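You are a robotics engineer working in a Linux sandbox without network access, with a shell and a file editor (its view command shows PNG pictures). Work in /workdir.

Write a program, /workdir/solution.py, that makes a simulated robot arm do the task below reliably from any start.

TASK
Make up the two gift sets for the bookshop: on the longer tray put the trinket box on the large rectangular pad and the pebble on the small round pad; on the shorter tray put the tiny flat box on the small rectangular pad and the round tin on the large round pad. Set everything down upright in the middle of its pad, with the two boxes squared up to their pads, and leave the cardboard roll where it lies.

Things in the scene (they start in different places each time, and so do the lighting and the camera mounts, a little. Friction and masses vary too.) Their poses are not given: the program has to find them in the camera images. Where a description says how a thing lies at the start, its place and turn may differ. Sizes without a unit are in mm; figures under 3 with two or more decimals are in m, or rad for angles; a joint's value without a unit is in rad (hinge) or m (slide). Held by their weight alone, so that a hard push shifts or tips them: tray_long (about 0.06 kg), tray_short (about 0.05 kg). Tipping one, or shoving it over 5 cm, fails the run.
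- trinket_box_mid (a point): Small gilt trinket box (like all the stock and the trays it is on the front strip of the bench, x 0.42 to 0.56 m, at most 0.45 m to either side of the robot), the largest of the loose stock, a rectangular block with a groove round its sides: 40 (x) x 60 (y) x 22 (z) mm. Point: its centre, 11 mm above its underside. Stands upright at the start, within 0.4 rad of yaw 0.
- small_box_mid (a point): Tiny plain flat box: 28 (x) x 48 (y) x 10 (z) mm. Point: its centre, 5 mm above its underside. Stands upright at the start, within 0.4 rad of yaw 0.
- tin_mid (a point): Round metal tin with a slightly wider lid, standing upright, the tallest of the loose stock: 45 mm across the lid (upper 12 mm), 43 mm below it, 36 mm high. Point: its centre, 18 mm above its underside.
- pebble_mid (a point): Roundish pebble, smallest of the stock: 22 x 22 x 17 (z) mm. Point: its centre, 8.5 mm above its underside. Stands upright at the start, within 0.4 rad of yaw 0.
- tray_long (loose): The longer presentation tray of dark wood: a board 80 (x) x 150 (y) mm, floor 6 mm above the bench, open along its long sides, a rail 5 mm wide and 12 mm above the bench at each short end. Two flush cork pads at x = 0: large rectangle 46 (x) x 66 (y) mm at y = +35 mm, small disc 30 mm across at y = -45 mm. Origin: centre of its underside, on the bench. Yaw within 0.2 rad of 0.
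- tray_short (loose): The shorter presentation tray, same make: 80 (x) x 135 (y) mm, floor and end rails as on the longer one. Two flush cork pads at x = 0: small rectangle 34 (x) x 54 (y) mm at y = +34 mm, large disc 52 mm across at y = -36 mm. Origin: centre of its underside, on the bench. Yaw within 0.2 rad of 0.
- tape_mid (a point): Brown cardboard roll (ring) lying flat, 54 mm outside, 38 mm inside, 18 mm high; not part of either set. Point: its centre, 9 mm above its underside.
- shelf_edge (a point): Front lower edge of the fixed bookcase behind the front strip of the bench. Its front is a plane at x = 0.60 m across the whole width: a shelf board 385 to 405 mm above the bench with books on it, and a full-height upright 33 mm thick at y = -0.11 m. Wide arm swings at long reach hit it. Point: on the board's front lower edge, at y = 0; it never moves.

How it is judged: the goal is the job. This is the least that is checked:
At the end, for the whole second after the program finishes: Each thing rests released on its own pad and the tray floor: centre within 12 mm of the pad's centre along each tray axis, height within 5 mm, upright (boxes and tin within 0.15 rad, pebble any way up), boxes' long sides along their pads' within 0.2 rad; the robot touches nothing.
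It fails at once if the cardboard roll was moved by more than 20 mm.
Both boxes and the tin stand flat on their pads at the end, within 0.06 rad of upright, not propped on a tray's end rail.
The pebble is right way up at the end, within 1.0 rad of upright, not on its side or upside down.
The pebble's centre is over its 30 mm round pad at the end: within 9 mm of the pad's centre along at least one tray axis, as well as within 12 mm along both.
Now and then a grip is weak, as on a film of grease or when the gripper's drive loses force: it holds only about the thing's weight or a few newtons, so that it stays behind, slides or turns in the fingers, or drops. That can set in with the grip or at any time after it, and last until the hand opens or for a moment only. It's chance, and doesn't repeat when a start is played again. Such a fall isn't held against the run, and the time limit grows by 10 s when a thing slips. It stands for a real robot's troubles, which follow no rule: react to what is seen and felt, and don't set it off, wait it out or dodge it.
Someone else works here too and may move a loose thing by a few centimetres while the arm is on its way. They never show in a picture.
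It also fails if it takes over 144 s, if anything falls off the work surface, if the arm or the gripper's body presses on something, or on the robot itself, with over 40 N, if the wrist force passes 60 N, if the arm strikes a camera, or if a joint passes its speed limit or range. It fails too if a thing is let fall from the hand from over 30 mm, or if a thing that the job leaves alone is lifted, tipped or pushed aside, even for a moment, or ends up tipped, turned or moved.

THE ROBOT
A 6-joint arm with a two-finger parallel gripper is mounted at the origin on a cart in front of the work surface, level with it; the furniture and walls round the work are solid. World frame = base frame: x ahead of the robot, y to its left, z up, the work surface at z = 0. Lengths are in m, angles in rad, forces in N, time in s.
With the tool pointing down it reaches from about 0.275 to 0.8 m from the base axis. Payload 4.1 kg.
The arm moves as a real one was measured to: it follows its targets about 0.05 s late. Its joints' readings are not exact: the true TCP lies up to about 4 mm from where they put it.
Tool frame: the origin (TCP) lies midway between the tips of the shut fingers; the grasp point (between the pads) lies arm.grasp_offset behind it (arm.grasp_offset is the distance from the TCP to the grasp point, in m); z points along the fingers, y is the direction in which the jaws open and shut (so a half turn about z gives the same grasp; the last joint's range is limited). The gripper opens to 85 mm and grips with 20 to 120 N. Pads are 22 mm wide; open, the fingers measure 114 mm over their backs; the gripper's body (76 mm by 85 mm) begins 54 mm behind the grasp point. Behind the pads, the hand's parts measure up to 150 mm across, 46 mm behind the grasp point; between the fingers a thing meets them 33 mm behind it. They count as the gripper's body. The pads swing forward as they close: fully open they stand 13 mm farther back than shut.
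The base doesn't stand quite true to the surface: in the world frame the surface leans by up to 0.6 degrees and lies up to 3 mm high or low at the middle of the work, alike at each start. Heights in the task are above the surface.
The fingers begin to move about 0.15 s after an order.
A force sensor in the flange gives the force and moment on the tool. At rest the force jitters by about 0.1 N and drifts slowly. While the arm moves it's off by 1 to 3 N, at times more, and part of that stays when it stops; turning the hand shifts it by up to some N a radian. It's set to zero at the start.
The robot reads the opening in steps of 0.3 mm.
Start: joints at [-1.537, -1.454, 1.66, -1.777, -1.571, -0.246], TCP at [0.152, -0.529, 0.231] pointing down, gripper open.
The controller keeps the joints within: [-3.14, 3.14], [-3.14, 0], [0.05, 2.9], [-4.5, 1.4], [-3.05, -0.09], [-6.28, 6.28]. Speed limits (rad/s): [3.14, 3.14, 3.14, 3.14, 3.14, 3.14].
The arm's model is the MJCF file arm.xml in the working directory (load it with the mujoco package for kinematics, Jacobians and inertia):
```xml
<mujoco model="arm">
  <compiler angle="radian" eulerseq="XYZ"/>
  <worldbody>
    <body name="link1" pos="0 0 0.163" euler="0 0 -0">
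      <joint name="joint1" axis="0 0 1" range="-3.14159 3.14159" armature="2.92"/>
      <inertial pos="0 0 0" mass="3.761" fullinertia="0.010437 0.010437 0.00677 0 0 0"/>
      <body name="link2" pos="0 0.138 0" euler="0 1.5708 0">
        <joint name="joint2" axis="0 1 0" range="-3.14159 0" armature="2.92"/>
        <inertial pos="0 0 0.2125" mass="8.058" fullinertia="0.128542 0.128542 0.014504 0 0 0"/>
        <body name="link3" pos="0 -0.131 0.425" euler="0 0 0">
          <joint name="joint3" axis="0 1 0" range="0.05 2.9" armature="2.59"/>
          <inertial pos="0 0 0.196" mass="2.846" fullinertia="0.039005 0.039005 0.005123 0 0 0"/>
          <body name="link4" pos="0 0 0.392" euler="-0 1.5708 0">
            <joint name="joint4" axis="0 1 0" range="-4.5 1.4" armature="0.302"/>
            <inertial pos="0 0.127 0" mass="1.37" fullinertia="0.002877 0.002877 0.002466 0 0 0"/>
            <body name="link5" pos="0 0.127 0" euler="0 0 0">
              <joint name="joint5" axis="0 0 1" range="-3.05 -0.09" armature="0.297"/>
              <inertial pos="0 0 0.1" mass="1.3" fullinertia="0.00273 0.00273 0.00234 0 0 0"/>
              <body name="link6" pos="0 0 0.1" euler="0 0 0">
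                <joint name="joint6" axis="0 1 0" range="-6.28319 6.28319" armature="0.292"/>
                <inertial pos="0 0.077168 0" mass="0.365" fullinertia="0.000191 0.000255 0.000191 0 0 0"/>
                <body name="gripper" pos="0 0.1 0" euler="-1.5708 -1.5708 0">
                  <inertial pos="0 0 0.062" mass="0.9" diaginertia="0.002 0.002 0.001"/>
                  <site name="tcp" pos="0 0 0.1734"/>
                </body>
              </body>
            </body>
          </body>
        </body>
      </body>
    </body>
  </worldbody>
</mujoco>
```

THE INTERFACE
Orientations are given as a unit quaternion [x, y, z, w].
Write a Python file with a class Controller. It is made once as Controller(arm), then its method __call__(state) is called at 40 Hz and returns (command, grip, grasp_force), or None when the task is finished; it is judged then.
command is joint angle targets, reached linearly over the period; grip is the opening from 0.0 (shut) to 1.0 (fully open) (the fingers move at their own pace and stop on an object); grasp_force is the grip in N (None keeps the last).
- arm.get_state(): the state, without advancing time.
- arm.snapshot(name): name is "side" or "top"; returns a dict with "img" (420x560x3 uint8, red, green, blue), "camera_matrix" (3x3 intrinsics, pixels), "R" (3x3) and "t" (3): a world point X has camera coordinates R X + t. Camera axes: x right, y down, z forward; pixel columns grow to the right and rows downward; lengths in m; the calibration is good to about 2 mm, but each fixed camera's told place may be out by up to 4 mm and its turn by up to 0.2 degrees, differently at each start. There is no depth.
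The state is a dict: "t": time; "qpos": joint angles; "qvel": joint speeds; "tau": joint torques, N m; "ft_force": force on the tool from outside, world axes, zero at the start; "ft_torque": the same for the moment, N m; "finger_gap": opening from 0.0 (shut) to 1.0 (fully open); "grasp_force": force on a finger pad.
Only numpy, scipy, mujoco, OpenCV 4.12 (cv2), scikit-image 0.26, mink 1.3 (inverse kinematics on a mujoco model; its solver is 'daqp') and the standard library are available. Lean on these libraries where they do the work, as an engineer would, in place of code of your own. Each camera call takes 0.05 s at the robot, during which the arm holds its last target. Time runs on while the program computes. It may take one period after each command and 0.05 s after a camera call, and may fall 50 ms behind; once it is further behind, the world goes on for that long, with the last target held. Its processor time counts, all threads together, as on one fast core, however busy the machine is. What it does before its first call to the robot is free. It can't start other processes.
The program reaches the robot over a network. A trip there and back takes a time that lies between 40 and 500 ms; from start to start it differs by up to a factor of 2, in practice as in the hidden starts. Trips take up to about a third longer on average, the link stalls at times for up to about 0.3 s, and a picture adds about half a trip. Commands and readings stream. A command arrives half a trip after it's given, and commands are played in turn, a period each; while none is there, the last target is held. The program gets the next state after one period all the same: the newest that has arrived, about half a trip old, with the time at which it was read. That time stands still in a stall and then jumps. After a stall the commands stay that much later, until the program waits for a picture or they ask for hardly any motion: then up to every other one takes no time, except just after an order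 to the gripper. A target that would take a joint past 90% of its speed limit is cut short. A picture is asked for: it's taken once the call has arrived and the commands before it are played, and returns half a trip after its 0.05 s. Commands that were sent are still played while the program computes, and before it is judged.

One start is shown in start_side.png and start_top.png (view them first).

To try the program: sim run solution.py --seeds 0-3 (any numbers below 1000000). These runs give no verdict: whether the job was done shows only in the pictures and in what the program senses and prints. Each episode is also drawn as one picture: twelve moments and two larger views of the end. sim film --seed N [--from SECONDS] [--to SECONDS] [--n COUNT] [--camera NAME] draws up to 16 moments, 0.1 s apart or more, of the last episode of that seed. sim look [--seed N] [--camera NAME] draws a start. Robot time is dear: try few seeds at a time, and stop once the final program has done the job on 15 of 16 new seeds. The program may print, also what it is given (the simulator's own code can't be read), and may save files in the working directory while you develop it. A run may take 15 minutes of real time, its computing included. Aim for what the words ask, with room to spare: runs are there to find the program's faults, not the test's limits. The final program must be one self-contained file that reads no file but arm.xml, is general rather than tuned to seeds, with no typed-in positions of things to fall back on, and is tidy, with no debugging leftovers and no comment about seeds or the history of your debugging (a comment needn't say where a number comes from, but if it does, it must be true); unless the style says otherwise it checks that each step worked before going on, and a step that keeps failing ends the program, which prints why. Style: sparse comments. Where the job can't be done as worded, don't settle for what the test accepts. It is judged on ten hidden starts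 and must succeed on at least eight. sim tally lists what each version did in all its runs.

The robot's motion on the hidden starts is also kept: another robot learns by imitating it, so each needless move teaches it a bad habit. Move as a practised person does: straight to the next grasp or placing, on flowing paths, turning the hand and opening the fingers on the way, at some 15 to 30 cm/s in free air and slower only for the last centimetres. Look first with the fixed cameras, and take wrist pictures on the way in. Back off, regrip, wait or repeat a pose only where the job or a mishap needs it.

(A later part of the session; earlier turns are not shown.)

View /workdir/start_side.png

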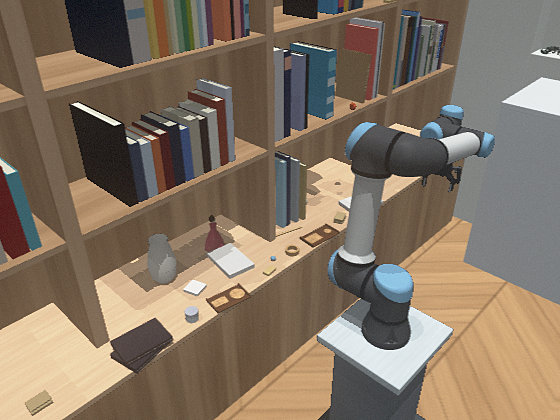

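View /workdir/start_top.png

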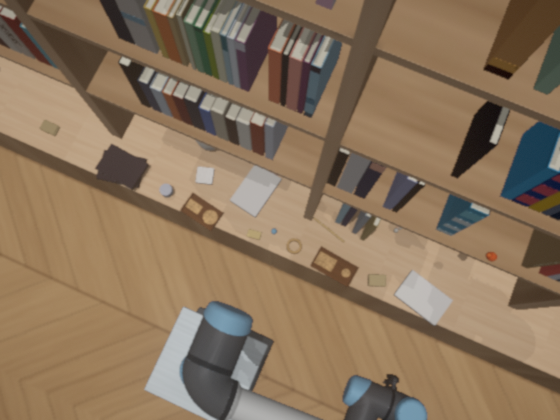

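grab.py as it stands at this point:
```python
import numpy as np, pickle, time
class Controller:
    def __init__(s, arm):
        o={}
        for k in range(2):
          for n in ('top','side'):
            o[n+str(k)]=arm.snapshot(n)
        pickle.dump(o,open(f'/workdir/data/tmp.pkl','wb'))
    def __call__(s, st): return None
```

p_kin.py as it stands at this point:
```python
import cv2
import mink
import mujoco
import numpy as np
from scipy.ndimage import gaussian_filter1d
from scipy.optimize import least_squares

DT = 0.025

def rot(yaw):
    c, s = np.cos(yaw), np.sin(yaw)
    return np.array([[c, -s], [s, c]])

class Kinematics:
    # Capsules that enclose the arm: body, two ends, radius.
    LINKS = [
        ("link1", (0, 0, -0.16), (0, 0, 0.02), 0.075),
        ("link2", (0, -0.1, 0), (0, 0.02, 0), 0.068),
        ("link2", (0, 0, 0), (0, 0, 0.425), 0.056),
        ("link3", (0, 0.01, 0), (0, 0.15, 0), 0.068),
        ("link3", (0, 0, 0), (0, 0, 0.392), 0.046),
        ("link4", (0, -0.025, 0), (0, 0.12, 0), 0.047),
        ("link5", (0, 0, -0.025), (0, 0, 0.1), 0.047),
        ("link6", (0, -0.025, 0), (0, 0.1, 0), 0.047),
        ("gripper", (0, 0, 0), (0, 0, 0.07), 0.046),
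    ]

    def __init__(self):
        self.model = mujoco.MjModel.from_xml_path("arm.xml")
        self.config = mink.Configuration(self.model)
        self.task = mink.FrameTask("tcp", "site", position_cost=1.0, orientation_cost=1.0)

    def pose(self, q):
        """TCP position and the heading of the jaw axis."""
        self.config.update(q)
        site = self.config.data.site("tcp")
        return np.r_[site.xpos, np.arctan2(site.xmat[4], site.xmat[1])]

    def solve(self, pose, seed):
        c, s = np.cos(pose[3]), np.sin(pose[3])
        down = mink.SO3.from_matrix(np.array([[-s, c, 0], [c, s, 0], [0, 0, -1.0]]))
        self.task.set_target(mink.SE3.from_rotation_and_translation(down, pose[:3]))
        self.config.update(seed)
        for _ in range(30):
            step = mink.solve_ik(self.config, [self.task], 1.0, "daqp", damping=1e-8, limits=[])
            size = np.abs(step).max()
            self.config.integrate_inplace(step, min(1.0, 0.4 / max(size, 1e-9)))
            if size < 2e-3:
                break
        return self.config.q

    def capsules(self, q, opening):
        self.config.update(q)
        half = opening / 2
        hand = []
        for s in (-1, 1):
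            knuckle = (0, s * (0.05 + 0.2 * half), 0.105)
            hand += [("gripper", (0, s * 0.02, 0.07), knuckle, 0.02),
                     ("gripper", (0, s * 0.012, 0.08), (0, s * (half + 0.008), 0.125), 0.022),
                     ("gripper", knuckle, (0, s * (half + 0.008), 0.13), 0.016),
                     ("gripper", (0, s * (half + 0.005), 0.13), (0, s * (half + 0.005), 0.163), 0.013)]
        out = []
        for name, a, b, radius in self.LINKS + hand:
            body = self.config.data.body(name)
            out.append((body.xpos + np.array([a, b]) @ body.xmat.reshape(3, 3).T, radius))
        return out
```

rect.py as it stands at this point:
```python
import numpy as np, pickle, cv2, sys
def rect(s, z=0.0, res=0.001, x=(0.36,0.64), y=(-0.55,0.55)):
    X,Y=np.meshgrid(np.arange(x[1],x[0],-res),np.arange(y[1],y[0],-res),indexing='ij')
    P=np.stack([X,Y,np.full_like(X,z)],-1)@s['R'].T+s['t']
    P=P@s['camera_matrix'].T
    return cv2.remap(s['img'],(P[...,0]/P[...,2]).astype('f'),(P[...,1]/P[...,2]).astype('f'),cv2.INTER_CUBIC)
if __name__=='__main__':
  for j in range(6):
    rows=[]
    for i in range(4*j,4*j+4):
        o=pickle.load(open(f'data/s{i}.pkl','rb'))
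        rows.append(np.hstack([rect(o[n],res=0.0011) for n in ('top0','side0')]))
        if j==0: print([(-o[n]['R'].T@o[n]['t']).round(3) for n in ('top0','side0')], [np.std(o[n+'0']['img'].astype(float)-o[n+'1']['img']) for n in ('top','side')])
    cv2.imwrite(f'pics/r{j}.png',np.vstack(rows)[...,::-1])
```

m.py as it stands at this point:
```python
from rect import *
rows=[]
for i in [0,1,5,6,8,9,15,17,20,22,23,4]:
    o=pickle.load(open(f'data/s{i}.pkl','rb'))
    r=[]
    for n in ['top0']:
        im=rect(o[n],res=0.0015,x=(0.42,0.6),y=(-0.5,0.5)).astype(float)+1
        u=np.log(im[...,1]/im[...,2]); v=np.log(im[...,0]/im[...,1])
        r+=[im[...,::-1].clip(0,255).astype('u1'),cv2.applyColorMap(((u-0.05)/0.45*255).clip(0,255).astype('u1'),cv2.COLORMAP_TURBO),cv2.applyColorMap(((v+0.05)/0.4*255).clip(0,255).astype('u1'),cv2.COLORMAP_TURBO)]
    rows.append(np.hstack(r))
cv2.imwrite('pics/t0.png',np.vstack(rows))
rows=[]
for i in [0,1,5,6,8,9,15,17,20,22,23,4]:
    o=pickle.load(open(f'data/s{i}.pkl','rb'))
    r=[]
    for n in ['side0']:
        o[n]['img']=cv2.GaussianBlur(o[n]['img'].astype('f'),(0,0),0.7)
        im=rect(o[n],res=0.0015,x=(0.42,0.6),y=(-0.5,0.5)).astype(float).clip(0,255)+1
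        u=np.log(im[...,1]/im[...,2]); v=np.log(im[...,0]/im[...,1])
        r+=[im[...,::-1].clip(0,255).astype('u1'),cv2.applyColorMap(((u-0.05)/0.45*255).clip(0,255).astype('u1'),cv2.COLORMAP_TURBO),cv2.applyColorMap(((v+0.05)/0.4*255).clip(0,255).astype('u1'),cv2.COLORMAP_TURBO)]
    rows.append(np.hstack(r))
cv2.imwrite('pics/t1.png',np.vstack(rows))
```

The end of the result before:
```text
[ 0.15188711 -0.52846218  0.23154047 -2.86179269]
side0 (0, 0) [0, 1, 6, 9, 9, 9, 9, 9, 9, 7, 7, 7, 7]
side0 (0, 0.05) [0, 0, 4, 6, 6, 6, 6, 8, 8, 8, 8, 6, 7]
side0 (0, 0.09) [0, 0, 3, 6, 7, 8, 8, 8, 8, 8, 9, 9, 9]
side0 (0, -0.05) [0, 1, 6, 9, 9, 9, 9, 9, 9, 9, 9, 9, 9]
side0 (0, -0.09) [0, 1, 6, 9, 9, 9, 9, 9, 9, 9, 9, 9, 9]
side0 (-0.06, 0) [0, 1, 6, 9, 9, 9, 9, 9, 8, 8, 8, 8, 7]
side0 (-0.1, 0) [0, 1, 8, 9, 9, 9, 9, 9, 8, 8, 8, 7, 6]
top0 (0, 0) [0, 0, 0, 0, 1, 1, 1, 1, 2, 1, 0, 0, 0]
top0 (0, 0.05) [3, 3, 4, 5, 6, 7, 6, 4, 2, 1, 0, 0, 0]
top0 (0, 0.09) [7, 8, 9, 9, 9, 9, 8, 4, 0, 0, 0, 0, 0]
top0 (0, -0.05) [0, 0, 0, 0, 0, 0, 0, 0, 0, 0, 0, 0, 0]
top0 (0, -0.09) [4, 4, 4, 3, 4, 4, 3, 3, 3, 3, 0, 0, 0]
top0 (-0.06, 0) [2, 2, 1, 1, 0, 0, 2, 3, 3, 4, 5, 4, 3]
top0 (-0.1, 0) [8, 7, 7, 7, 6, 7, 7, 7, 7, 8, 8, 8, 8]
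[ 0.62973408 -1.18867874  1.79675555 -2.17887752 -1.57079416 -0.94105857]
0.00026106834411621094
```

```bash
cd /workdir; python - <<'E'
s=open('p_kin.py').read()
s=s.replace("np.arctan2(site.xmat[4], site.xmat[1])","np.arctan2(-site.xmat[4], -site.xmat[1])").replace("[[-s, c, 0], [c, s, 0], [0, 0, -1.0]]","[[s, -c, 0], [-c, -s, 0], [0, 0, -1.0]]")
open('p_kin.py','w').write(s)
E
cat > p_vis.py <<'E'
from p_kin import *
#BEGIN
BENCH_EDGE = 0.44
BOOKCASE = 0.60
UPRIGHT_Y, UPRIGHT_WIDTH = -0.11, 0.033
FLOOR, RAIL = 0.006, 0.012


def bench_z(x, y):
    return 0.0 * x


def rectangle(width, length, y=0.0):
    return np.array([[1, 1], [-1, 1], [-1, -1], [1, -1]]) * [width / 2, length / 2] + [0, y]


def disc(diameter, y=0.0):
    a = np.arange(16) * np.pi / 8
    return 0.506 * diameter * np.c_[np.cos(a), np.sin(a)] + [0, y]


def prism(outline, *heights):
    return np.vstack([np.c_[outline, np.full(len(outline), h)] for h in heights])


def placed(points, pose):
    """Points of a thing at pose (x, y, yaw, height of its underside above the bench)."""
    return np.c_[points[:, :2] @ rot(pose[2]).T + pose[:2], points[:, 2] + pose[3]]


class Shape:
    """A thing as convex patches (colour, points), listed in the order in which they are painted."""

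    def __init__(self, size, patches, is_round=False):
        self.width, self.length, self.height = size
        self.patches, self.is_round = patches, is_round
        self.outline = disc(self.width) if is_round else rectangle(self.width, self.length)
        self.hull = prism(self.outline, 0, self.height)


def block(colour, width, length, height, is_round=False):
    outline = disc(width) if is_round else rectangle(width, length)
    patches = [(colour + " side", prism(outline, 0, height)), (colour, prism(outline, height))]
    return Shape((width, length, height), patches, is_round)


def tray(length, *pads):
    patches = [("wood", prism(rectangle(0.08, length), 0, FLOOR))]
    patches += [("cork", prism(pad, FLOOR)) for pad in pads]
    patches += [("wood", prism(rectangle(0.08, 0.005, s * (length - 0.005) / 2), 0, RAIL)) for s in (-1, 1)]
    return Shape((0.08, length, RAIL), patches)


def pebble():
    rings = [prism(disc(0.022 * np.cos(a)), 0.0085 * (1 + np.sin(a))) for a in np.linspace(-1.2, 1.2, 5)]
    return Shape((0.022, 0.022, 0.017), [("pebble", np.vstack(rings))], True)


def roll():
    patches = [("roll", prism(disc(0.054), 0, 0.018)), ("bench", prism(disc(0.036), 0.012))]
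    return Shape((0.054, 0.054, 0.018), patches, True)


SHAPES = {
    "long tray": tray(0.150, rectangle(0.046, 0.066, 0.035), disc(0.030, -0.045)),
    "short tray": tray(0.135, rectangle(0.034, 0.054, 0.034), disc(0.052, -0.036)),
    "pebble": pebble(),
    "tin": block("tin", 0.0445, 0.0445, 0.036, True),
    "roll": roll(),
    "flat box": block("flat box", 0.028, 0.048, 0.010),
    "trinket box": block("trinket box", 0.040, 0.060, 0.022),
}
TRAYS = ("long tray", "short tray")
PADS = {"trinket box": ("long tray", 0.035), "pebble": ("long tray", -0.045),
        "flat box": ("short tray", 0.034), "tin": ("short tray", -0.036)}

# Colour as (log G/B, log R/G, log G) less the bench's: mean and spread. Shadows hardly change the ratios.
COLOURS = {
    "bench": ((0, 0, 0), (0.025, 0.06, 0.5)),
    "front": ((0.10, 0.10, -0.9), (0.06, 0.08, 0.4)),
    "wood": ((0.20, 0.28, -0.9), (0.09, 0.10, 0.4)),
    "cork": ((0.17, 0.09, -0.15), (0.04, 0.06, 0.4)),
    "pebble": ((-0.42, -0.50, -0.15), (0.12, 0.15, 0.5)),
    "tin": ((-0.26, -0.16, 0.0), (0.06, 0.08, 0.5)),
    "roll": ((0.14, 0.07, -0.2), (0.04, 0.06, 0.5)),
    "flat box": ((0.15, -0.06, 0.0), (0.035, 0.06, 0.5)),
    "trinket box": ((0.07, -0.05, -0.08), (0.025, 0.06, 0.5)),
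}


def features(rgb):
    log = np.log(np.maximum(rgb, 4.0))
    return np.stack([log[..., 1] - log[..., 2], log[..., 0] - log[..., 1], log[..., 1]], -1)


def coverage(corners, pixels, blur):
    """Share of each pixel that the convex hull of the corners covers."""
    hull = cv2.convexHull(corners.astype(np.float32))[:, 0]
    edge = np.diff(hull, axis=0, append=hull[:1])
    normal = edge[:, ::-1] * np.float32([1, -1]) / (np.hypot(*edge.T)[:, None] + np.float32(1e-9))
    distance = (normal @ pixels.T - (normal * hull).sum(1)[:, None]).max(0)
    return 0.5 - 0.5 * np.tanh(distance / np.float32(blur))


class Camera:
    def __init__(self, name, shot):
        self.name = name
        self.K, self.R, self.t = shot["camera_matrix"], shot["R"], shot["t"]
        self.size = shot["img"].shape[:2]
        self.shift = np.zeros((2, 2))
        self.soften, self.blur = {"top": (0.4, 1.15), "side": (0.8, 1.0)}[name]

    def to_camera(self, points):
        """From robot coordinates; the mount's error is a shift in x and y that varies along the bench."""
        points = points.copy()
        points[..., :2] += self.shift[0] + points[..., 1:2] * self.shift[1]
        return points @ self.R.T + self.t

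    def project(self, points):
        """Pixels of points given as x, y and height above the bench."""
        points = points.copy()
        points[..., 2] += bench_z(points[..., 0], points[..., 1])
        p = self.to_camera(points) @ self.K.T
        return (p[..., :2] / p[..., 2:]).astype(np.float32)

    def clear_of(self, capsules):
        mask = np.ones(self.size, np.uint8)
        for ends, radius in capsules:
            p = self.to_camera(ends) @ self.K.T
            a, b = np.rint(8 * p[:, :2] / p[:, 2:]).astype(int).tolist()
            cv2.line(mask, a, b, 0, int(2 * radius * self.K[0, 0] / p[:, 2].min() + 2), shift=3)
        return mask

    def silhouette(self, points, grow=0):
        mask = np.zeros(self.size, np.uint8)
        hull = np.rint(8 * cv2.convexHull(self.project(points))).astype(np.int32)
        cv2.fillConvexPoly(mask, hull, 1, shift=3)
        if grow:
            cv2.polylines(mask, [hull], True, 1, 2 * grow, shift=3)
        return mask.view(bool)

    def visible(self, name, pose, clear):
        return clear[self.silhouette(placed(SHAPES[name].hull, pose), 1)].mean()


class View:
    """One picture, with the arm masked out."""
    CELL = 0.0025

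    def __init__(self, camera, image, capsules):
        self.camera = camera
        self.clear = camera.clear_of(capsules)
        self.rgb = cv2.GaussianBlur(image.astype(np.float32), (0, 0), camera.soften)
        strip = camera.silhouette(prism(rectangle(0.11, 0.92) + [0.515, 0], 0))
        f = features(self.rgb[strip & (self.clear > 0)])
        bench = f[(np.abs(f[:, 0] - np.median(f[:, 0])) < 0.06) & (f[:, 2] > np.median(f[:, 2]) - 0.65)]
        self.bench = bench.mean(0)
        spread = np.cov(bench.T)
        # Shade has a slight tint, which is taken out.
        self.tint = np.float32([spread[0, 2] / (spread[2, 2] + 0.005), 0, 0])
        self.noise = np.array([0.02, 0.02 + 2 * np.sqrt(spread[1, 1]), 0.15 + np.sqrt(spread[2, 2])])

    def colour(self, rgb):
        f = features(rgb) - self.bench
        return f - self.tint * np.clip(f[..., 2:], -0.5, 0.5)

    def sample(self, points):
        p = self.camera.project(points)
        return (cv2.remap(self.rgb, p, None, cv2.INTER_LINEAR),
                cv2.remap(self.clear, p, None, cv2.INTER_NEAREST))

    def backdrop(self, name, scene):
        """The patches that lie behind a thing, and a mask of the pixels that nothing else disturbs."""
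        patches = [("front", prism(rectangle(0.2, 1.6) + [BENCH_EDGE - 0.1, 0], 0))]
        free = self.clear > 0
        for other, pose in scene.items():
            if other in TRAYS and name not in TRAYS:
                patches += [(c, placed(p, pose)) for c, p in SHAPES[other].patches]
            elif other != name:
                free &= ~self.camera.silhouette(placed(SHAPES[other].hull, pose), 1)
        return patches, free

    def search(self, name, scene, low, high, yaws):
        """The pose between two corners that explains the colours best, and a score of about 1 at most."""
        shape, cell = SHAPES[name], self.CELL
        pad = int((0.5 * np.hypot(shape.width, shape.length) + 0.6 * shape.height + 0.008) / cell)
        xs, ys = (np.arange(low[i] - pad * cell, high[i] + (pad + 0.5) * cell, cell) for i in (0, 1))
        level = shape.height / 2
        pixels = self.camera.project(np.stack(np.broadcast_arrays(xs[:, None], ys, level), -1))
        patches, free = self.backdrop(name, scene)
        colour = self.colour(cv2.remap(self.rgb, pixels, None, cv2.INTER_LINEAR)).astype(np.float32)
        free = cv2.remap(free.view(np.uint8), pixels, None, cv2.INTER_NEAREST)
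        likeness = {}

        def like(kind):
            if kind not in likeness:
                mean, spread = np.float32(COLOURS[kind])
                likeness[kind] = np.exp(-0.25 * (((colour - mean) / spread) ** 2).sum(-1))
            return likeness[kind]

        behind = like("bench")
        for kind, points in patches:
            inside = cv2.remap(self.camera.silhouette(points).view(np.uint8), pixels, None, cv2.INTER_NEAREST)
            behind = np.where(inside, like(kind), behind)
        kinds = sorted({kind.removesuffix(" side") for kind, _ in shape.patches})
        gains = [(like(kind) - behind) / (like(kind) + behind + 0.05) * free for kind in kinds]
        surround = np.maximum(gains[kinds.index(shape.patches[0][0].removesuffix(" side"))], 0)
        eye = -self.camera.R.T @ self.camera.t - np.r_[(np.add(low, high)) / 2, level]
        best = (None, -np.inf)
        for yaw in [0.0] if shape.is_round else yaws:
            label = np.zeros((2 * pad + 1, 2 * pad + 1), np.uint8)
            for kind, points in shape.patches:
                p = placed(points, (0, 0, yaw, -level))
                p = (p[:, :2] - p[:, 2:] * eye[:2] / eye[2])[:, ::-1] / cell + pad
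                cv2.fillConvexPoly(label, cv2.convexHull(np.rint(8 * p).astype(np.int32)),
                                   1 + kinds.index(kind.removesuffix(" side")), shift=3)
            body = (label > 0).astype(np.uint8)
            rim = cv2.dilate(body, np.ones((7, 7))) - cv2.dilate(body, np.ones((3, 3)))
            terms = [(gain, label == 1 + i) for i, gain in enumerate(gains)] + [(-surround, rim)]
            score = sum(cv2.matchTemplate(a, b.astype(np.float32), cv2.TM_CCORR) for a, b in terms) / body.sum()
            _, top, _, (j, i) = cv2.minMaxLoc(score)
            if top > best[1]:
                best = (np.array([xs[i + pad], ys[j + pad], yaw, 0.0]), top)
        return best

    def refine(self, name, scene, pose):
        """Fits a soft rendering of the thing to the picture."""
        shape, camera = SHAPES[name], self.camera
        patches, free = self.backdrop(name, scene)
        rows, cols = np.nonzero(camera.silhouette(placed(shape.hull, pose), 4) & free)
        pixels, rgb = np.float32(np.c_[cols, rows]), self.rgb[rows, cols]
        seen = self.colour(rgb)
        behind = [("bench", np.ones(len(rgb), np.float32))]
        behind += [(c, coverage(camera.project(p), pixels, camera.blur)) for c, p in patches]
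        behind = [layer for layer in behind if layer[1].max() > 0.02]
        pose, count = pose.copy(), 2 if shape.is_round else 3
        unit = np.array([0.001, 0.001, 0.03])[:count]

        def layers(step):
            at = pose + np.r_[step * unit, np.zeros(4 - count)]
            return [(c, coverage(camera.project(placed(p, at)), pixels, camera.blur)) for c, p in shape.patches]

        def paint(base, stack):
            for kind, alpha in stack:
                base = base + alpha[:, None] * (palette[kind] - base)
            return base

        def residual(step):
            return ((self.colour(paint(base, layers(step))) - seen) / self.noise).ravel()

        def jacobian(step):
            here = residual(step)
            return np.stack([(residual(step + 0.1 * e) - here) / 0.1 for e in np.eye(count)], 1)

        for _ in range(2):
            shares, left = {}, 1.0
            for kind, alpha in (behind + layers(np.zeros(count)))[::-1]:
                shares[kind] = shares.get(kind, 0) + left * alpha
                left = left * (1 - alpha)
            palette = {}
            for kind, share in shares.items():
                pure = share >= 0.8 * share.max()
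                u, v, g = np.median(features(rgb[pure]), axis=0)
                if kind.endswith(" side") and share.max() < 0.8:
                    palette[kind] = 0.6 * palette[kind.removesuffix(" side")]
                else:
                    palette[kind] = np.exp([g + v, g, g - u])
            base = paint(0.0, behind)
            fit = least_squares(residual, np.zeros(count), jacobian, loss="cauchy", ftol=2e-3, max_nfev=6)
            pose[:count] += fit.x * unit
        return pose


def survey(view):
    """Finds everything in the first picture."""
    scene, scores = {}, {}
    low, high = (0.43, -0.46), (0.57, 0.46)
    for name in SHAPES:
        yaws = np.linspace(-0.18, 0.18, 5) if name in TRAYS else np.linspace(-0.4, 0.4, 5)
        pose, scores[name] = view.search(name, scene, low, high, yaws)
        scene[name] = view.refine(name, scene, pose)
    return scene, scores
E
cat > tv.py <<'E'
from p_vis import *
import pickle,time,sys
from rect import rect
cv2.setNumThreads(1)
k=Kinematics(); q0=np.array([-1.537, -1.454, 1.66, -1.777, -1.571, -0.246]); caps=k.capsules(q0,.085)
np.set_printoptions(precision=2,suppress=True,linewidth=200)
ims=[];out={}
for i in range(int(sys.argv[1]),int(sys.argv[2])):
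    o=pickle.load(open(f'data/s{i}.pkl','rb'))
    t=time.time()
    top=View(Camera('top',o['top0']),o['top0']['img'],caps); sc,s=survey(top); t=time.time()-t
    side=View(Camera('side',o['side0']),o['side0']['img'],caps)
    s2={};ss=[]
    for n,p in sc.items():
        if side.camera.visible(n,p,side.clear)<0.8: ss.append(np.nan);continue
        q,x=side.search(n,{m:v for m,v in sc.items() if m in TRAYS},p[:2]-.025,p[:2]+.025,p[2]+np.array([-.1,0,.1])); ss.append(x)
        s2[n]=side.refine(n,sc,q)
    out[i]=(sc,s2)
    print(i,round(t,2),np.array(list(s.values())),np.array(ss))
    im=rect(o['top0'],res=.001,x=(.41,.6),y=(-.5,.5),z=0.01).copy()
    for n,p in sc.items():
        P=placed(prism(SHAPES[n].outline,0),p); cv2.polylines(im,[np.int32(np.c_[.5-P[:,1],.6-P[:,0]]*8000)],True,(255,0,0) if n!='long tray' else (0,0,255),1,cv2.LINE_AA,3)
    ims.append(im)
cv2.imwrite('pics/t0.png',np.vstack([np.hstack(ims[2*j:2*j+2]) for j in range(min(8,len(ims)//2))])[...,::-1])
res={n:[] for n in SHAPES}
for i,(a,b) in out.items():
    ns=list(b); A=np.array([[1,a[n][1]] for n in ns]); D=np.array([b[n]-a[n] for n in ns])[:,:3]
    c=np.linalg.lstsq(A,D[:,:2],rcond=None)[0]; D[:,:2]-=A@c
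    for n,d in zip(ns,D): res[n].append(d*[1000,1000,100])
    print(i,c.ravel()*1000)
for n,r in res.items(): print(n,len(r),np.mean(r,0),np.std(r,0),np.abs(r).max(0))
pickle.dump(out,open('out.pkl','wb'))
E
python tv.py 0 24
```

View /workdir/pics/t0.png

```text
0 0.18 [0.78 0.73 0.63 0.81 0.32 0.46 0.  ] [0.61 0.6  0.74 0.8  0.33 0.46 0.33]
1 0.15 [0.71 0.78 0.6  0.74 0.25 0.63 0.36] [0.67 0.68 0.74  nan 0.41 0.63 0.45]
2 0.17 [ 0.82  0.8   0.65  0.76 -0.    0.48  0.53] [ 0.7   0.68  0.68  0.77 -0.    0.56  0.32]
3 0.16 [0.78 0.74 0.61 0.77 0.12 0.36 0.3 ] [0.7  0.67  nan 0.77 0.13 0.47 0.36]
4 0.17 [0.75 0.77 0.54 0.73 0.25 0.4  0.21] [0.64 0.62 0.69 0.75 0.13 0.41 0.26]
5 0.16 [ 0.84  0.78  0.55  0.75  0.35  0.41 -0.  ] [ 0.79  0.77  0.49  0.63  0.43  0.55 -0.  ]
6 0.17 [0.79 0.69 0.6  0.8  0.27 0.51 0.06] [0.74 0.68 0.83 0.81 0.45 0.61 0.4 ]
7 0.17 [0.84 0.8  0.62 0.78 0.31 0.6  0.04] [0.67 0.74 0.69 0.71 0.36 0.4  0.22]
8 0.17 [ 0.83  0.78  0.49  0.79  0.36  0.5  -0.  ] [ 0.72  0.63  0.62  0.75  0.23  0.48 -0.  ]
9 0.17 [0.77 0.75 0.74 0.76 0.21 0.41 0.37] [0.46 0.48 0.7  0.71 0.19 0.52 0.29]
10 0.17 [0.67 0.74 0.59 0.79 0.16 0.45 0.36] [-0.15  0.33  0.64  0.77 -0.1   0.37  0.25]
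11 0.16 [0.72 0.69 0.67 0.77 0.29 0.48 0.4 ] [ 0.37 -0.03  0.64  0.76 -0.02  0.32  0.34]
12 0.17 [ 0.8   0.79  0.63  0.7   0.18  0.39 -0.  ] [ 0.78  0.77  0.55  0.65  0.35  0.48 -0.  ]
13 0.17 [0.77 0.7  0.69 0.74 0.09 0.38 0.16] [0.67 0.69 0.75 0.62 0.25 0.47 0.35]
14 0.17 [0.78 0.75 0.64 0.78 0.18 0.54 0.09] [ 0.67  0.66  0.8    nan  0.1   0.38 -0.04]
15 0.17 [ 0.75  0.81  0.42  0.6   0.21  0.43 -0.  ] [ 0.71  0.73  0.68   nan  0.28  0.5  -0.  ]
16 0.17 [0.78 0.74 0.7  0.73 0.32 0.43 0.27] [0.73 0.72 0.74 0.74 0.43 0.54  nan]
17 0.18 [ 0.69  0.71  0.66  0.85  0.13  0.51 -0.  ] [ 0.73  0.74  0.83  0.82  0.4   0.58 -0.  ]
18 0.17 [0.75 0.83 0.64 0.83 0.06 0.5  0.26] [0.64 0.67  nan 0.77 0.08 0.49 0.27]
19 0.16 [0.77 0.79 0.63 0.69 0.23 0.36 0.15] [0.69 0.68  nan 0.82 0.31 0.58 0.32]
20 0.17 [0.76 0.75 0.76 0.78 0.35 0.7  0.45] [0.67 0.67 0.77  nan 0.29 0.59 0.34]
21 0.18 [0.71 0.76 0.55 0.75 0.05 0.36 0.29] [0.68 0.65 0.58 0.66 0.31 0.52 0.56]
22 0.19 [0.85 0.82 0.61 0.81 0.27 0.47 0.04] [0.52 0.49 0.73 0.77 0.04  nan 0.13]
23 0.18 [0.74 0.76 0.71 0.85 0.27 0.6  0.45] [0.7  0.68 0.8   nan 0.34 0.59 0.47]
0 [-10.45   7.71  -0.47  -5.89]
1 [  4.82 -12.82  -3.45   5.15]
2 [ 3.17  6.75  0.79 -8.84]
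3 [ 6.46 -5.28 -0.6  11.09]
4 [ 4.35  2.4  -6.2   1.66]
5 [ 6.63 -1.48 -0.38  5.06]
6 [ 4.23 -2.72  2.58  5.71]
7 [ 0.83 -2.51  1.82  2.91]
8 [  7.72 -12.79  -0.13   8.41]
9 [-8.87 11.2  -3.18 -8.77]
10 [-3.17  1.47  7.1   8.72]
11 [19.07  0.27 -3.95  3.41]
12 [ 2.71  0.54 -6.62  2.63]
13 [-6.06 -1.76  1.87  0.02]
14 [ 8.66 -6.61  2.86 -2.36]
15 [-0.84 -2.87  0.42  1.63]
16 [ 7.83 -3.17 -0.44  6.48]
17 [  7.29 -14.22  -3.1    8.01]
18 [ 0.84 -2.32  1.61  2.16]
19 [ 5.97 -5.64 -0.06  1.91]
20 [12.15 -2.73 -3.76  6.68]
21 [-12.25  -4.68  -2.69  -2.4 ]
22 [-1.32  0.15 -2.36 -1.7 ]
23 [-3.2   4.1  -3.06 -4.3 ]
long tray 24 [ 0.26 -0.82  0.61] [0.93 0.92 0.87] [2.29 2.7  2.33]
short tray 24 [ 0.25 -0.7   0.26] [1.59 1.32 1.03] [5.11 3.25 2.54]
pebble 21 [-0.87  0.55  0.  ] [1.14 1.02 0.  ] [3.27 3.52 0.  ]
tin 19 [-0.86  0.34  0.  ] [1.75 1.5  0.  ] [5.99 3.7  0.  ]
roll 24 [ 0.15 -0.45  0.  ] [1.85 1.56 0.  ] [6.23 4.14 0.  ]
flat box 23 [-0.93  0.59  5.2 ] [1.34 0.84 7.51] [ 4.8   2.04 15.8 ]
trinket box 23 [ 1.74  0.67 -2.55] [5.02 4.2  8.02] [18.45 13.55 23.64]
```

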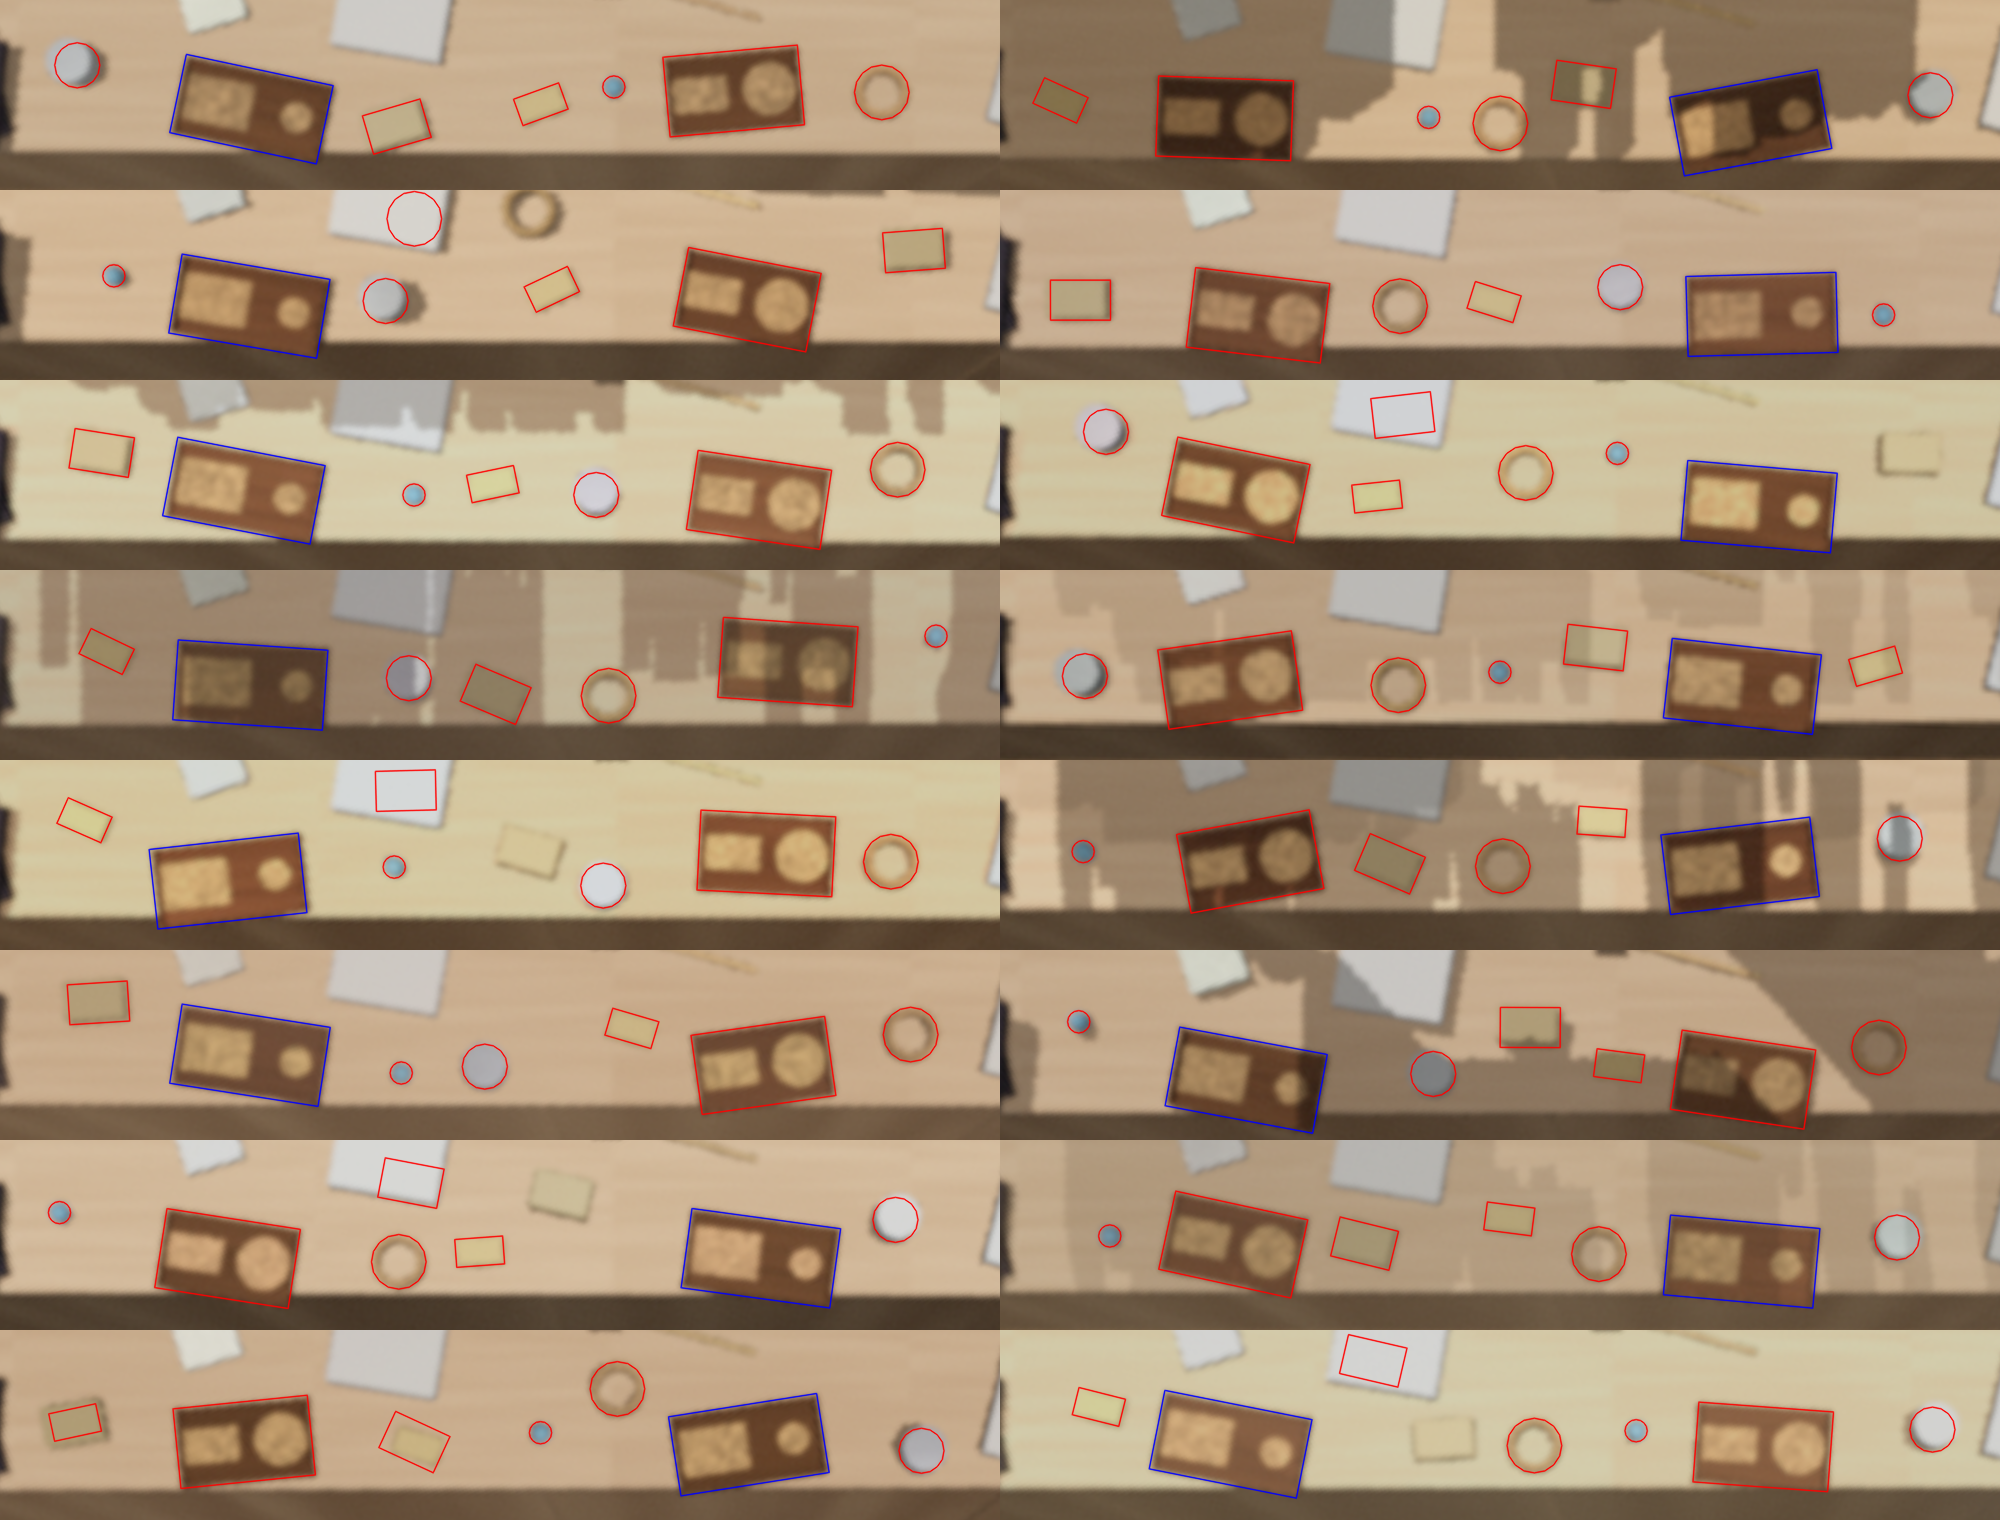

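```bash
cd /workdir; python - <<'E'
s=open('p_vis.py').read()
a=s.index("    def search(");b=s.index("    def refine(")
s=s[:a]+'''    def search(self, name, scene, low, high, yaws):
        """The pose between two corners whose outline correlates best with the thing's colour, and that score."""
        shape, cell = SHAPES[name], self.CELL
        pad = int((0.5 * np.hypot(shape.width, shape.length) + 0.6 * shape.height + 0.01) / cell)
        xs, ys = (np.arange(low[i] - pad * cell, high[i] + (pad + 0.5) * cell, cell) for i in (0, 1))
        level = shape.height / 2
        pixels = self.camera.project(np.stack(np.broadcast_arrays(xs[:, None], ys, level), -1))
        patches, free = self.backdrop(name, scene)
        own = shape.patches[0][0].removesuffix(" side")
        behind = np.zeros(pixels.shape[:2] + (3,), np.float32)
        for kind, points in patches:
            inside = cv2.remap(self.camera.silhouette(points).view(np.uint8), pixels, None, cv2.INTER_NEAREST)
            behind[inside > 0] = self.typical(kind, points, free)
        mean, spread = np.float32(COLOURS[own])
        seen = (self.colour(cv2.remap(self.rgb, pixels, None, cv2.INTER_LINEAR)) - behind) / spread
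        wanted = (mean - behind) / spread
        along = (seen * wanted).sum(-1) / ((wanted ** 2).sum(-1) + 1)
        across = ((seen - np.clip(along, 0, 2)[..., None] * wanted) ** 2).sum(-1)
        signal = np.float32(np.clip(along, -0.3, 1.5) / (1 + (across / 16) ** 2))
        weight = np.float32(cv2.remap(free.view(np.uint8), pixels, None, cv2.INTER_NEAREST))
        eye = -self.camera.R.T @ self.camera.t - np.r_[np.add(low, high) / 2, level]

        def total(image, kernel):
            return cv2.matchTemplate(image, kernel, cv2.TM_CCORR)

        best = (None, -np.inf)
        for yaw in [0.0] if shape.is_round else yaws:
            template = np.zeros((2 * pad + 1, 2 * pad + 1), np.float32)
            window = template.copy()
            for kind, points in shape.patches:
                p = placed(points, (0, 0, yaw, -level))
                p = (p[:, :2] - p[:, 2:] * eye[:2] / eye[2])[:, ::-1]
                p = cv2.convexHull(np.rint(8 * ((p - 0.001 * np.sign(p - p.mean(0))) / cell + pad)).astype(np.int32))
                cv2.fillConvexPoly(template, p, float(kind.startswith(own)), shift=3)
                cv2.fillConvexPoly(window, p, 1.0, shift=3)
            window = cv2.dilate(window, np.ones((9, 9)))
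            n = total(weight, window) + 1
            s, ss = total(weight * signal, window) / n, total(weight * signal ** 2, window) / n
            t, st = total(weight, template) / n, total(weight * signal, template) / n
            score = (st - s * t) / np.sqrt(np.abs(ss - s * s + 0.02) * np.abs(t - t * t + 0.01))
            score *= np.minimum(1, t * n / (0.6 * template.sum()))
            _, top, _, (j, i) = cv2.minMaxLoc(score)
            if top > best[1]:
                best = (np.array([xs[i + pad], ys[j + pad], yaw, 0.0]), top)
        return best

    def typical(self, kind, points, free):
        rgb = self.rgb[self.camera.silhouette(points) & free]
        if kind == "front" or len(rgb) < 10:
            return COLOURS[kind][0]
        colours = self.colour(rgb)
        mean, spread = np.float32(COLOURS[kind])
        order = np.argsort((((colours - mean) / spread) ** 2).sum(1))
        return np.median(colours[order[:len(order) // 2]], axis=0)

'''+s[b:]
a=s.index("def survey(")
s=s[:a]+'''def survey(view):
    """Finds everything in the first picture; where two things claim one spot, the better match keeps it."""
    scene, scores = {}, {}

    def find(name):
        yaws = np.linspace(-0.14, 0.14, 3) if name in TRAYS else np.linspace(-0.36, 0.36, 5)
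        pose, scores[name] = view.search(name, {}, (0.43, -0.46), (0.58, 0.46), yaws, scene)
        return pose

    for group in (TRAYS, ("pebble", "tin"), ("roll", "flat box", "trinket box")):
        found = {name: find(name) for name in group}
        for name in sorted(group, key=scores.get, reverse=True):
            if any(np.hypot(*(found[name] - pose)[:2]) < 0.035 for pose in scene.values()):
                found[name] = find(name)
            scene[name] = found[name]
    for name in SHAPES:
        scene[name] = view.refine(name, scene, scene[name])
    return scene, scores
'''
s=s.replace("view.search(name, {}, (0.43, -0.46), (0.58, 0.46), yaws, scene)","view.search(name, scene, (0.43, -0.46), (0.58, 0.46), yaws)")
s=s.replace('"trinket box": ((0.07, -0.05, -0.08), (0.025, 0.06, 0.5))','"trinket box": ((0.06, -0.06, -0.08), (0.02, 0.06, 0.5))').replace('"flat box": ((0.15, -0.06, 0.0), (0.035, 0.06, 0.5))','"flat box": ((0.15, -0.06, 0.0), (0.03, 0.06, 0.5))')
open('p_vis.py','w').write(s)
E
sed -i 's/np.array(list(s.values()))/np.array([s[n] for n in sc])/; s/^    print(i,c.ravel.*//' tv.py
sed -i 's/sc,s=survey(top);/sc,s=survey(top); sc={n:sc[n] for n in SHAPES};/' tv.py
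for s in $(seq 24 63); do sim run grab.py --seeds $s >/dev/null; mv data/tmp.pkl data/s$s.pkl; done
python tv.py 0 64
```

```text
0 0.19 [0.67 0.66 0.73 0.8  0.76 0.82 0.67] [0.64 0.65 0.78 0.87 0.56 0.81 0.73]
1 0.16 [0.66 0.64 0.71 0.81 0.77 0.84 0.85] [0.66 0.65 0.76  nan 0.7  0.84 0.82]
2 0.17 [0.72 0.67 0.73 0.83 0.78 0.81 0.86] [0.68 0.66 0.79 0.75 0.67 0.82 0.81]
3 0.17 [0.68 0.67 0.73 0.84 0.72 0.79 0.85] [0.69 0.66  nan 0.83 0.61 0.81 0.78]
4 0.18 [0.66 0.65 0.68 0.82 0.75 0.81 0.83] [0.63 0.57 0.75 0.83 0.54 0.8  0.8 ]
5 0.18 [0.74 0.67 0.7  0.82 0.81 0.8  0.75] [0.75 0.72 0.72 0.81 0.7  0.82 0.77]
6 0.19 [0.58 0.53 0.71 0.84 0.75 0.82 0.81] [0.71 0.65 0.79 0.77 0.67 0.83 0.85]
7 0.17 [0.73 0.72 0.73 0.82 0.8  0.81 0.8 ] [0.65 0.72 0.76 0.82 0.67 0.77 0.74]
8 0.18 [0.75 0.68 0.68 0.85 0.76 0.8  0.78] [0.7  0.64 0.73 0.83 0.56 0.81 0.69]
9 0.17 [0.71 0.67 0.76 0.82 0.74 0.8  0.86] [0.61 0.59 0.79 0.78 0.62 0.81 0.81]
10 0.17 [0.65 0.65 0.7  0.85 0.7  0.8  0.84] [0.48 0.55 0.71 0.82 0.45 0.79 0.76]
11 0.18 [0.68 0.63 0.73 0.85 0.73 0.82 0.87] [0.57 0.48 0.79 0.81 0.59 0.78 0.82]
12 0.18 [0.74 0.7  0.72 0.79 0.69 0.81 0.77] [0.72 0.71 0.76 0.78 0.69 0.82 0.82]
13 0.18 [0.65 0.58 0.74 0.81 0.71 0.81 0.83] [0.66 0.67 0.81 0.85 0.67 0.8  0.81]
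14 0.19 [0.72 0.66 0.73 0.84 0.72 0.82 0.87] [0.7  0.69 0.79  nan 0.56 0.82 0.82]
15 0.2 [0.63 0.62 0.66 0.77 0.76 0.8  0.74] [0.7  0.67 0.76  nan 0.67 0.81 0.8 ]
16 0.19 [0.67 0.67 0.75 0.8  0.77 0.81 0.84] [0.71 0.71 0.81 0.82 0.71 0.82  nan]
17 0.18 [0.59 0.66 0.73 0.82 0.71 0.82 0.75] [0.73 0.74 0.79 0.87 0.68 0.81 0.84]
18 0.18 [0.68 0.7  0.74 0.83 0.72 0.82 0.84] [0.67 0.68  nan 0.86 0.62 0.8  0.77]
19 0.18 [0.72 0.67 0.73 0.81 0.72 0.81 0.84] [0.72 0.74  nan 0.84 0.68 0.82 0.82]
20 0.19 [0.6  0.65 0.76 0.82 0.75 0.83 0.86] [0.67 0.67 0.77  nan 0.67 0.83 0.81]
21 0.18 [0.63 0.65 0.69 0.82 0.7  0.81 0.84] [0.69 0.67 0.72 0.75 0.64 0.81 0.84]
22 0.18 [0.74 0.72 0.72 0.84 0.72 0.81 0.82] [0.59 0.55 0.76 0.82 0.62  nan 0.71]
23 0.18 [0.71 0.66 0.74 0.85 0.75 0.84 0.86] [0.72 0.67 0.79  nan 0.69 0.83 0.84]
24 0.18 [0.7  0.68 0.68 0.81 0.73 0.83 0.82] [0.69 0.71 0.74 0.83 0.66 0.84 0.81]
25 0.19 [0.57 0.5  0.71 0.84 0.77 0.81 0.85] [0.62 0.46  nan 0.86 0.65 0.83 0.82]
26 0.19 [0.67 0.66 0.71 0.83 0.75 0.81 0.84] [0.72 0.67 0.79  nan 0.63 0.83 0.8 ]
27 0.19 [0.71 0.72 0.76 0.84 0.75 0.82 0.84] [0.73 0.72 0.81 0.81 0.68 0.8  0.83]
28 0.19 [0.69 0.66 0.76 0.82 0.77 0.84 0.81] [0.7  0.65 0.77 0.87 0.7  0.82 0.85]
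29 0.2 [0.7  0.67 0.72 0.85 0.77 0.82 0.87] [0.51 0.44 0.76 0.85 0.51 0.8  0.78]
30 0.19 [0.71 0.7  0.74 0.82 0.76 0.83 0.83] [0.76 0.71  nan 0.85 0.64 0.84 0.85]
31 0.21 [0.71 0.68 0.75 0.84 0.73 0.8  0.67] [0.7  0.69 0.74 0.84 0.65 0.83 0.77]
32 0.2 [0.71 0.69 0.7  0.79 0.77 0.82 0.82] [0.67 0.66 0.75 0.81 0.73 0.8   nan]
33 0.19 [0.72 0.73 0.74 0.83 0.75 0.82 0.85] [0.57 0.55 0.76 0.82 0.64  nan 0.82]
34 0.19 [0.58 0.61 0.72 0.83 0.72 0.8  0.8 ] [0.62 0.57 0.76 0.81 0.72 0.81 0.81]
35 0.19 [0.66 0.6  0.7  0.82 0.74 0.81 0.83] [0.69 0.69 0.78 0.87 0.64  nan 0.8 ]
36 0.19 [0.6  0.62 0.7  0.83 0.75 0.83 0.83] [0.66 0.64 0.75 0.84 0.58 0.84 0.84]
37 0.19 [0.72 0.67 0.73 0.84 0.77 0.82 0.8 ] [0.63 0.63  nan 0.85 0.65 0.81 0.79]
38 0.18 [0.65 0.62 0.7  0.81 0.76 0.82 0.84] [0.72 0.63 0.77 0.78 0.7  0.82 0.79]
39 0.18 [0.71 0.7  0.73 0.82 0.77 0.82 0.84] [0.58 0.54 0.77 0.85 0.57 0.8  0.75]
40 0.19 [0.65 0.58 0.7  0.83 0.74 0.8  0.77] [0.67 0.65 0.76 0.83  nan 0.81 0.81]
41 0.18 [0.7  0.64 0.7  0.84 0.76 0.8  0.77] [0.69 0.63 0.77 0.84 0.68 0.81 0.75]
42 0.2 [0.57 0.54 0.75 0.82 0.69 0.81 0.84] [0.71 0.67 0.8  0.82 0.64 0.83 0.85]
43 0.18 [0.74 0.69 0.71 0.84 0.76 0.82 0.85] [0.73 0.69 0.76  nan 0.66 0.81 0.79]
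44 0.19 [0.67 0.66 0.74 0.84 0.73 0.84 0.88] [0.48 0.48 0.76 0.84 0.68 0.77 0.82]
45 0.19 [0.73 0.69 0.75 0.86 0.74 0.84 0.86] [0.75 0.7  0.78 0.86 0.68 0.82 0.85]
46 0.19 [0.66 0.66 0.7  0.85 0.72 0.84 0.81] [0.63 0.6  0.76 0.86 0.67 0.81  nan]
47 0.19 [0.7  0.68 0.75 0.83 0.79 0.82 0.84] [0.69 0.67 0.72 0.74 0.69 0.82 0.73]
48 0.19 [0.68 0.64 0.76 0.86 0.71 0.84 0.81] [0.72 0.64 0.8  0.84 0.69  nan 0.82]
49 0.19 [0.68 0.62 0.74 0.82 0.74 0.83 0.85] [0.61 0.57  nan 0.83 0.62 0.8  0.75]
50 0.19 [0.7  0.7  0.72 0.8  0.77 0.81 0.87] [0.7  0.62 0.78 0.85 0.65 0.81 0.8 ]
51 0.19 [0.72 0.67 0.72 0.84 0.77 0.83 0.85] [0.69 0.69 0.77  nan 0.64 0.81 0.8 ]
52 0.19 [0.7  0.68 0.74 0.86 0.75 0.84 0.87] [0.73 0.73 0.81 0.86 0.71  nan 0.86]
53 0.19 [0.69 0.63 0.73 0.83 0.74 0.82 0.86] [0.68 0.65 0.76 0.86 0.71 0.83 0.85]
54 0.19 [0.68 0.65 0.7  0.82 0.72 0.8  0.72] [0.7  0.71 0.77 0.86  nan 0.84 0.85]
55 0.19 [0.7  0.65 0.75 0.82 0.73 0.84 0.85] [0.63 0.58 0.76 0.82 0.65 0.83 0.85]
56 0.19 [0.69 0.65 0.75 0.82 0.74 0.85 0.82] [0.68 0.68 0.8  0.86 0.68 0.84 0.83]
57 0.2 [0.71 0.68 0.74 0.85 0.76 0.83 0.85] [0.72 0.7  0.78 0.83 0.68  nan 0.81]
58 0.19 [0.64 0.56 0.73 0.84 0.7  0.82 0.85] [0.69 0.7  0.78 0.87 0.66  nan 0.84]
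59 0.2 [0.71 0.66 0.72 0.83 0.78 0.8  0.8 ] [0.7  0.7  0.76 0.84 0.68 0.82 0.81]
60 0.2 [0.65 0.61 0.72 0.85 0.75 0.82 0.85] [0.69 0.69 0.81 0.86  nan 0.83 0.85]
61 0.19 [0.7  0.69 0.72 0.79 0.74 0.8  0.74] [0.69 0.69 0.73 0.83 0.62 0.83  nan]
62 0.19 [0.7  0.69 0.71 0.81 0.74 0.82 0.87] [0.68 0.68 0.8   nan 0.55 0.82 0.82]
63 0.2 [0.61 0.56 0.76 0.85 0.74 0.83 0.46] [0.59 0.64 0.8  0.79 0.72 0.84 0.21]
long tray 64 [ 0.59 -0.84  0.27] [0.52 0.91 0.99] [1.71 3.85 2.32]
short tray 64 [ 0.71 -0.95  0.18] [0.89 0.72 1.13] [5.59 2.96 2.91]
pebble 57 [-0.4   0.58  0.  ] [0.56 0.63 0.  ] [1.55 1.88 0.  ]
tin 55 [-0.73  0.21  0.  ] [1.32 1.32 0.  ] [3.54 3.53 0.  ]
roll 61 [ 0.62 -0.6   0.  ] [0.8 0.8 0. ] [4.67 3.07 0.  ]
flat box 57 [-0.48  0.41  5.48] [0.56 0.89 5.1 ] [ 1.69  4.03 15.71]
trinket box 60 [-0.51  1.39  0.57] [1.94 1.4  4.86] [14.98  6.33 20.54]
```

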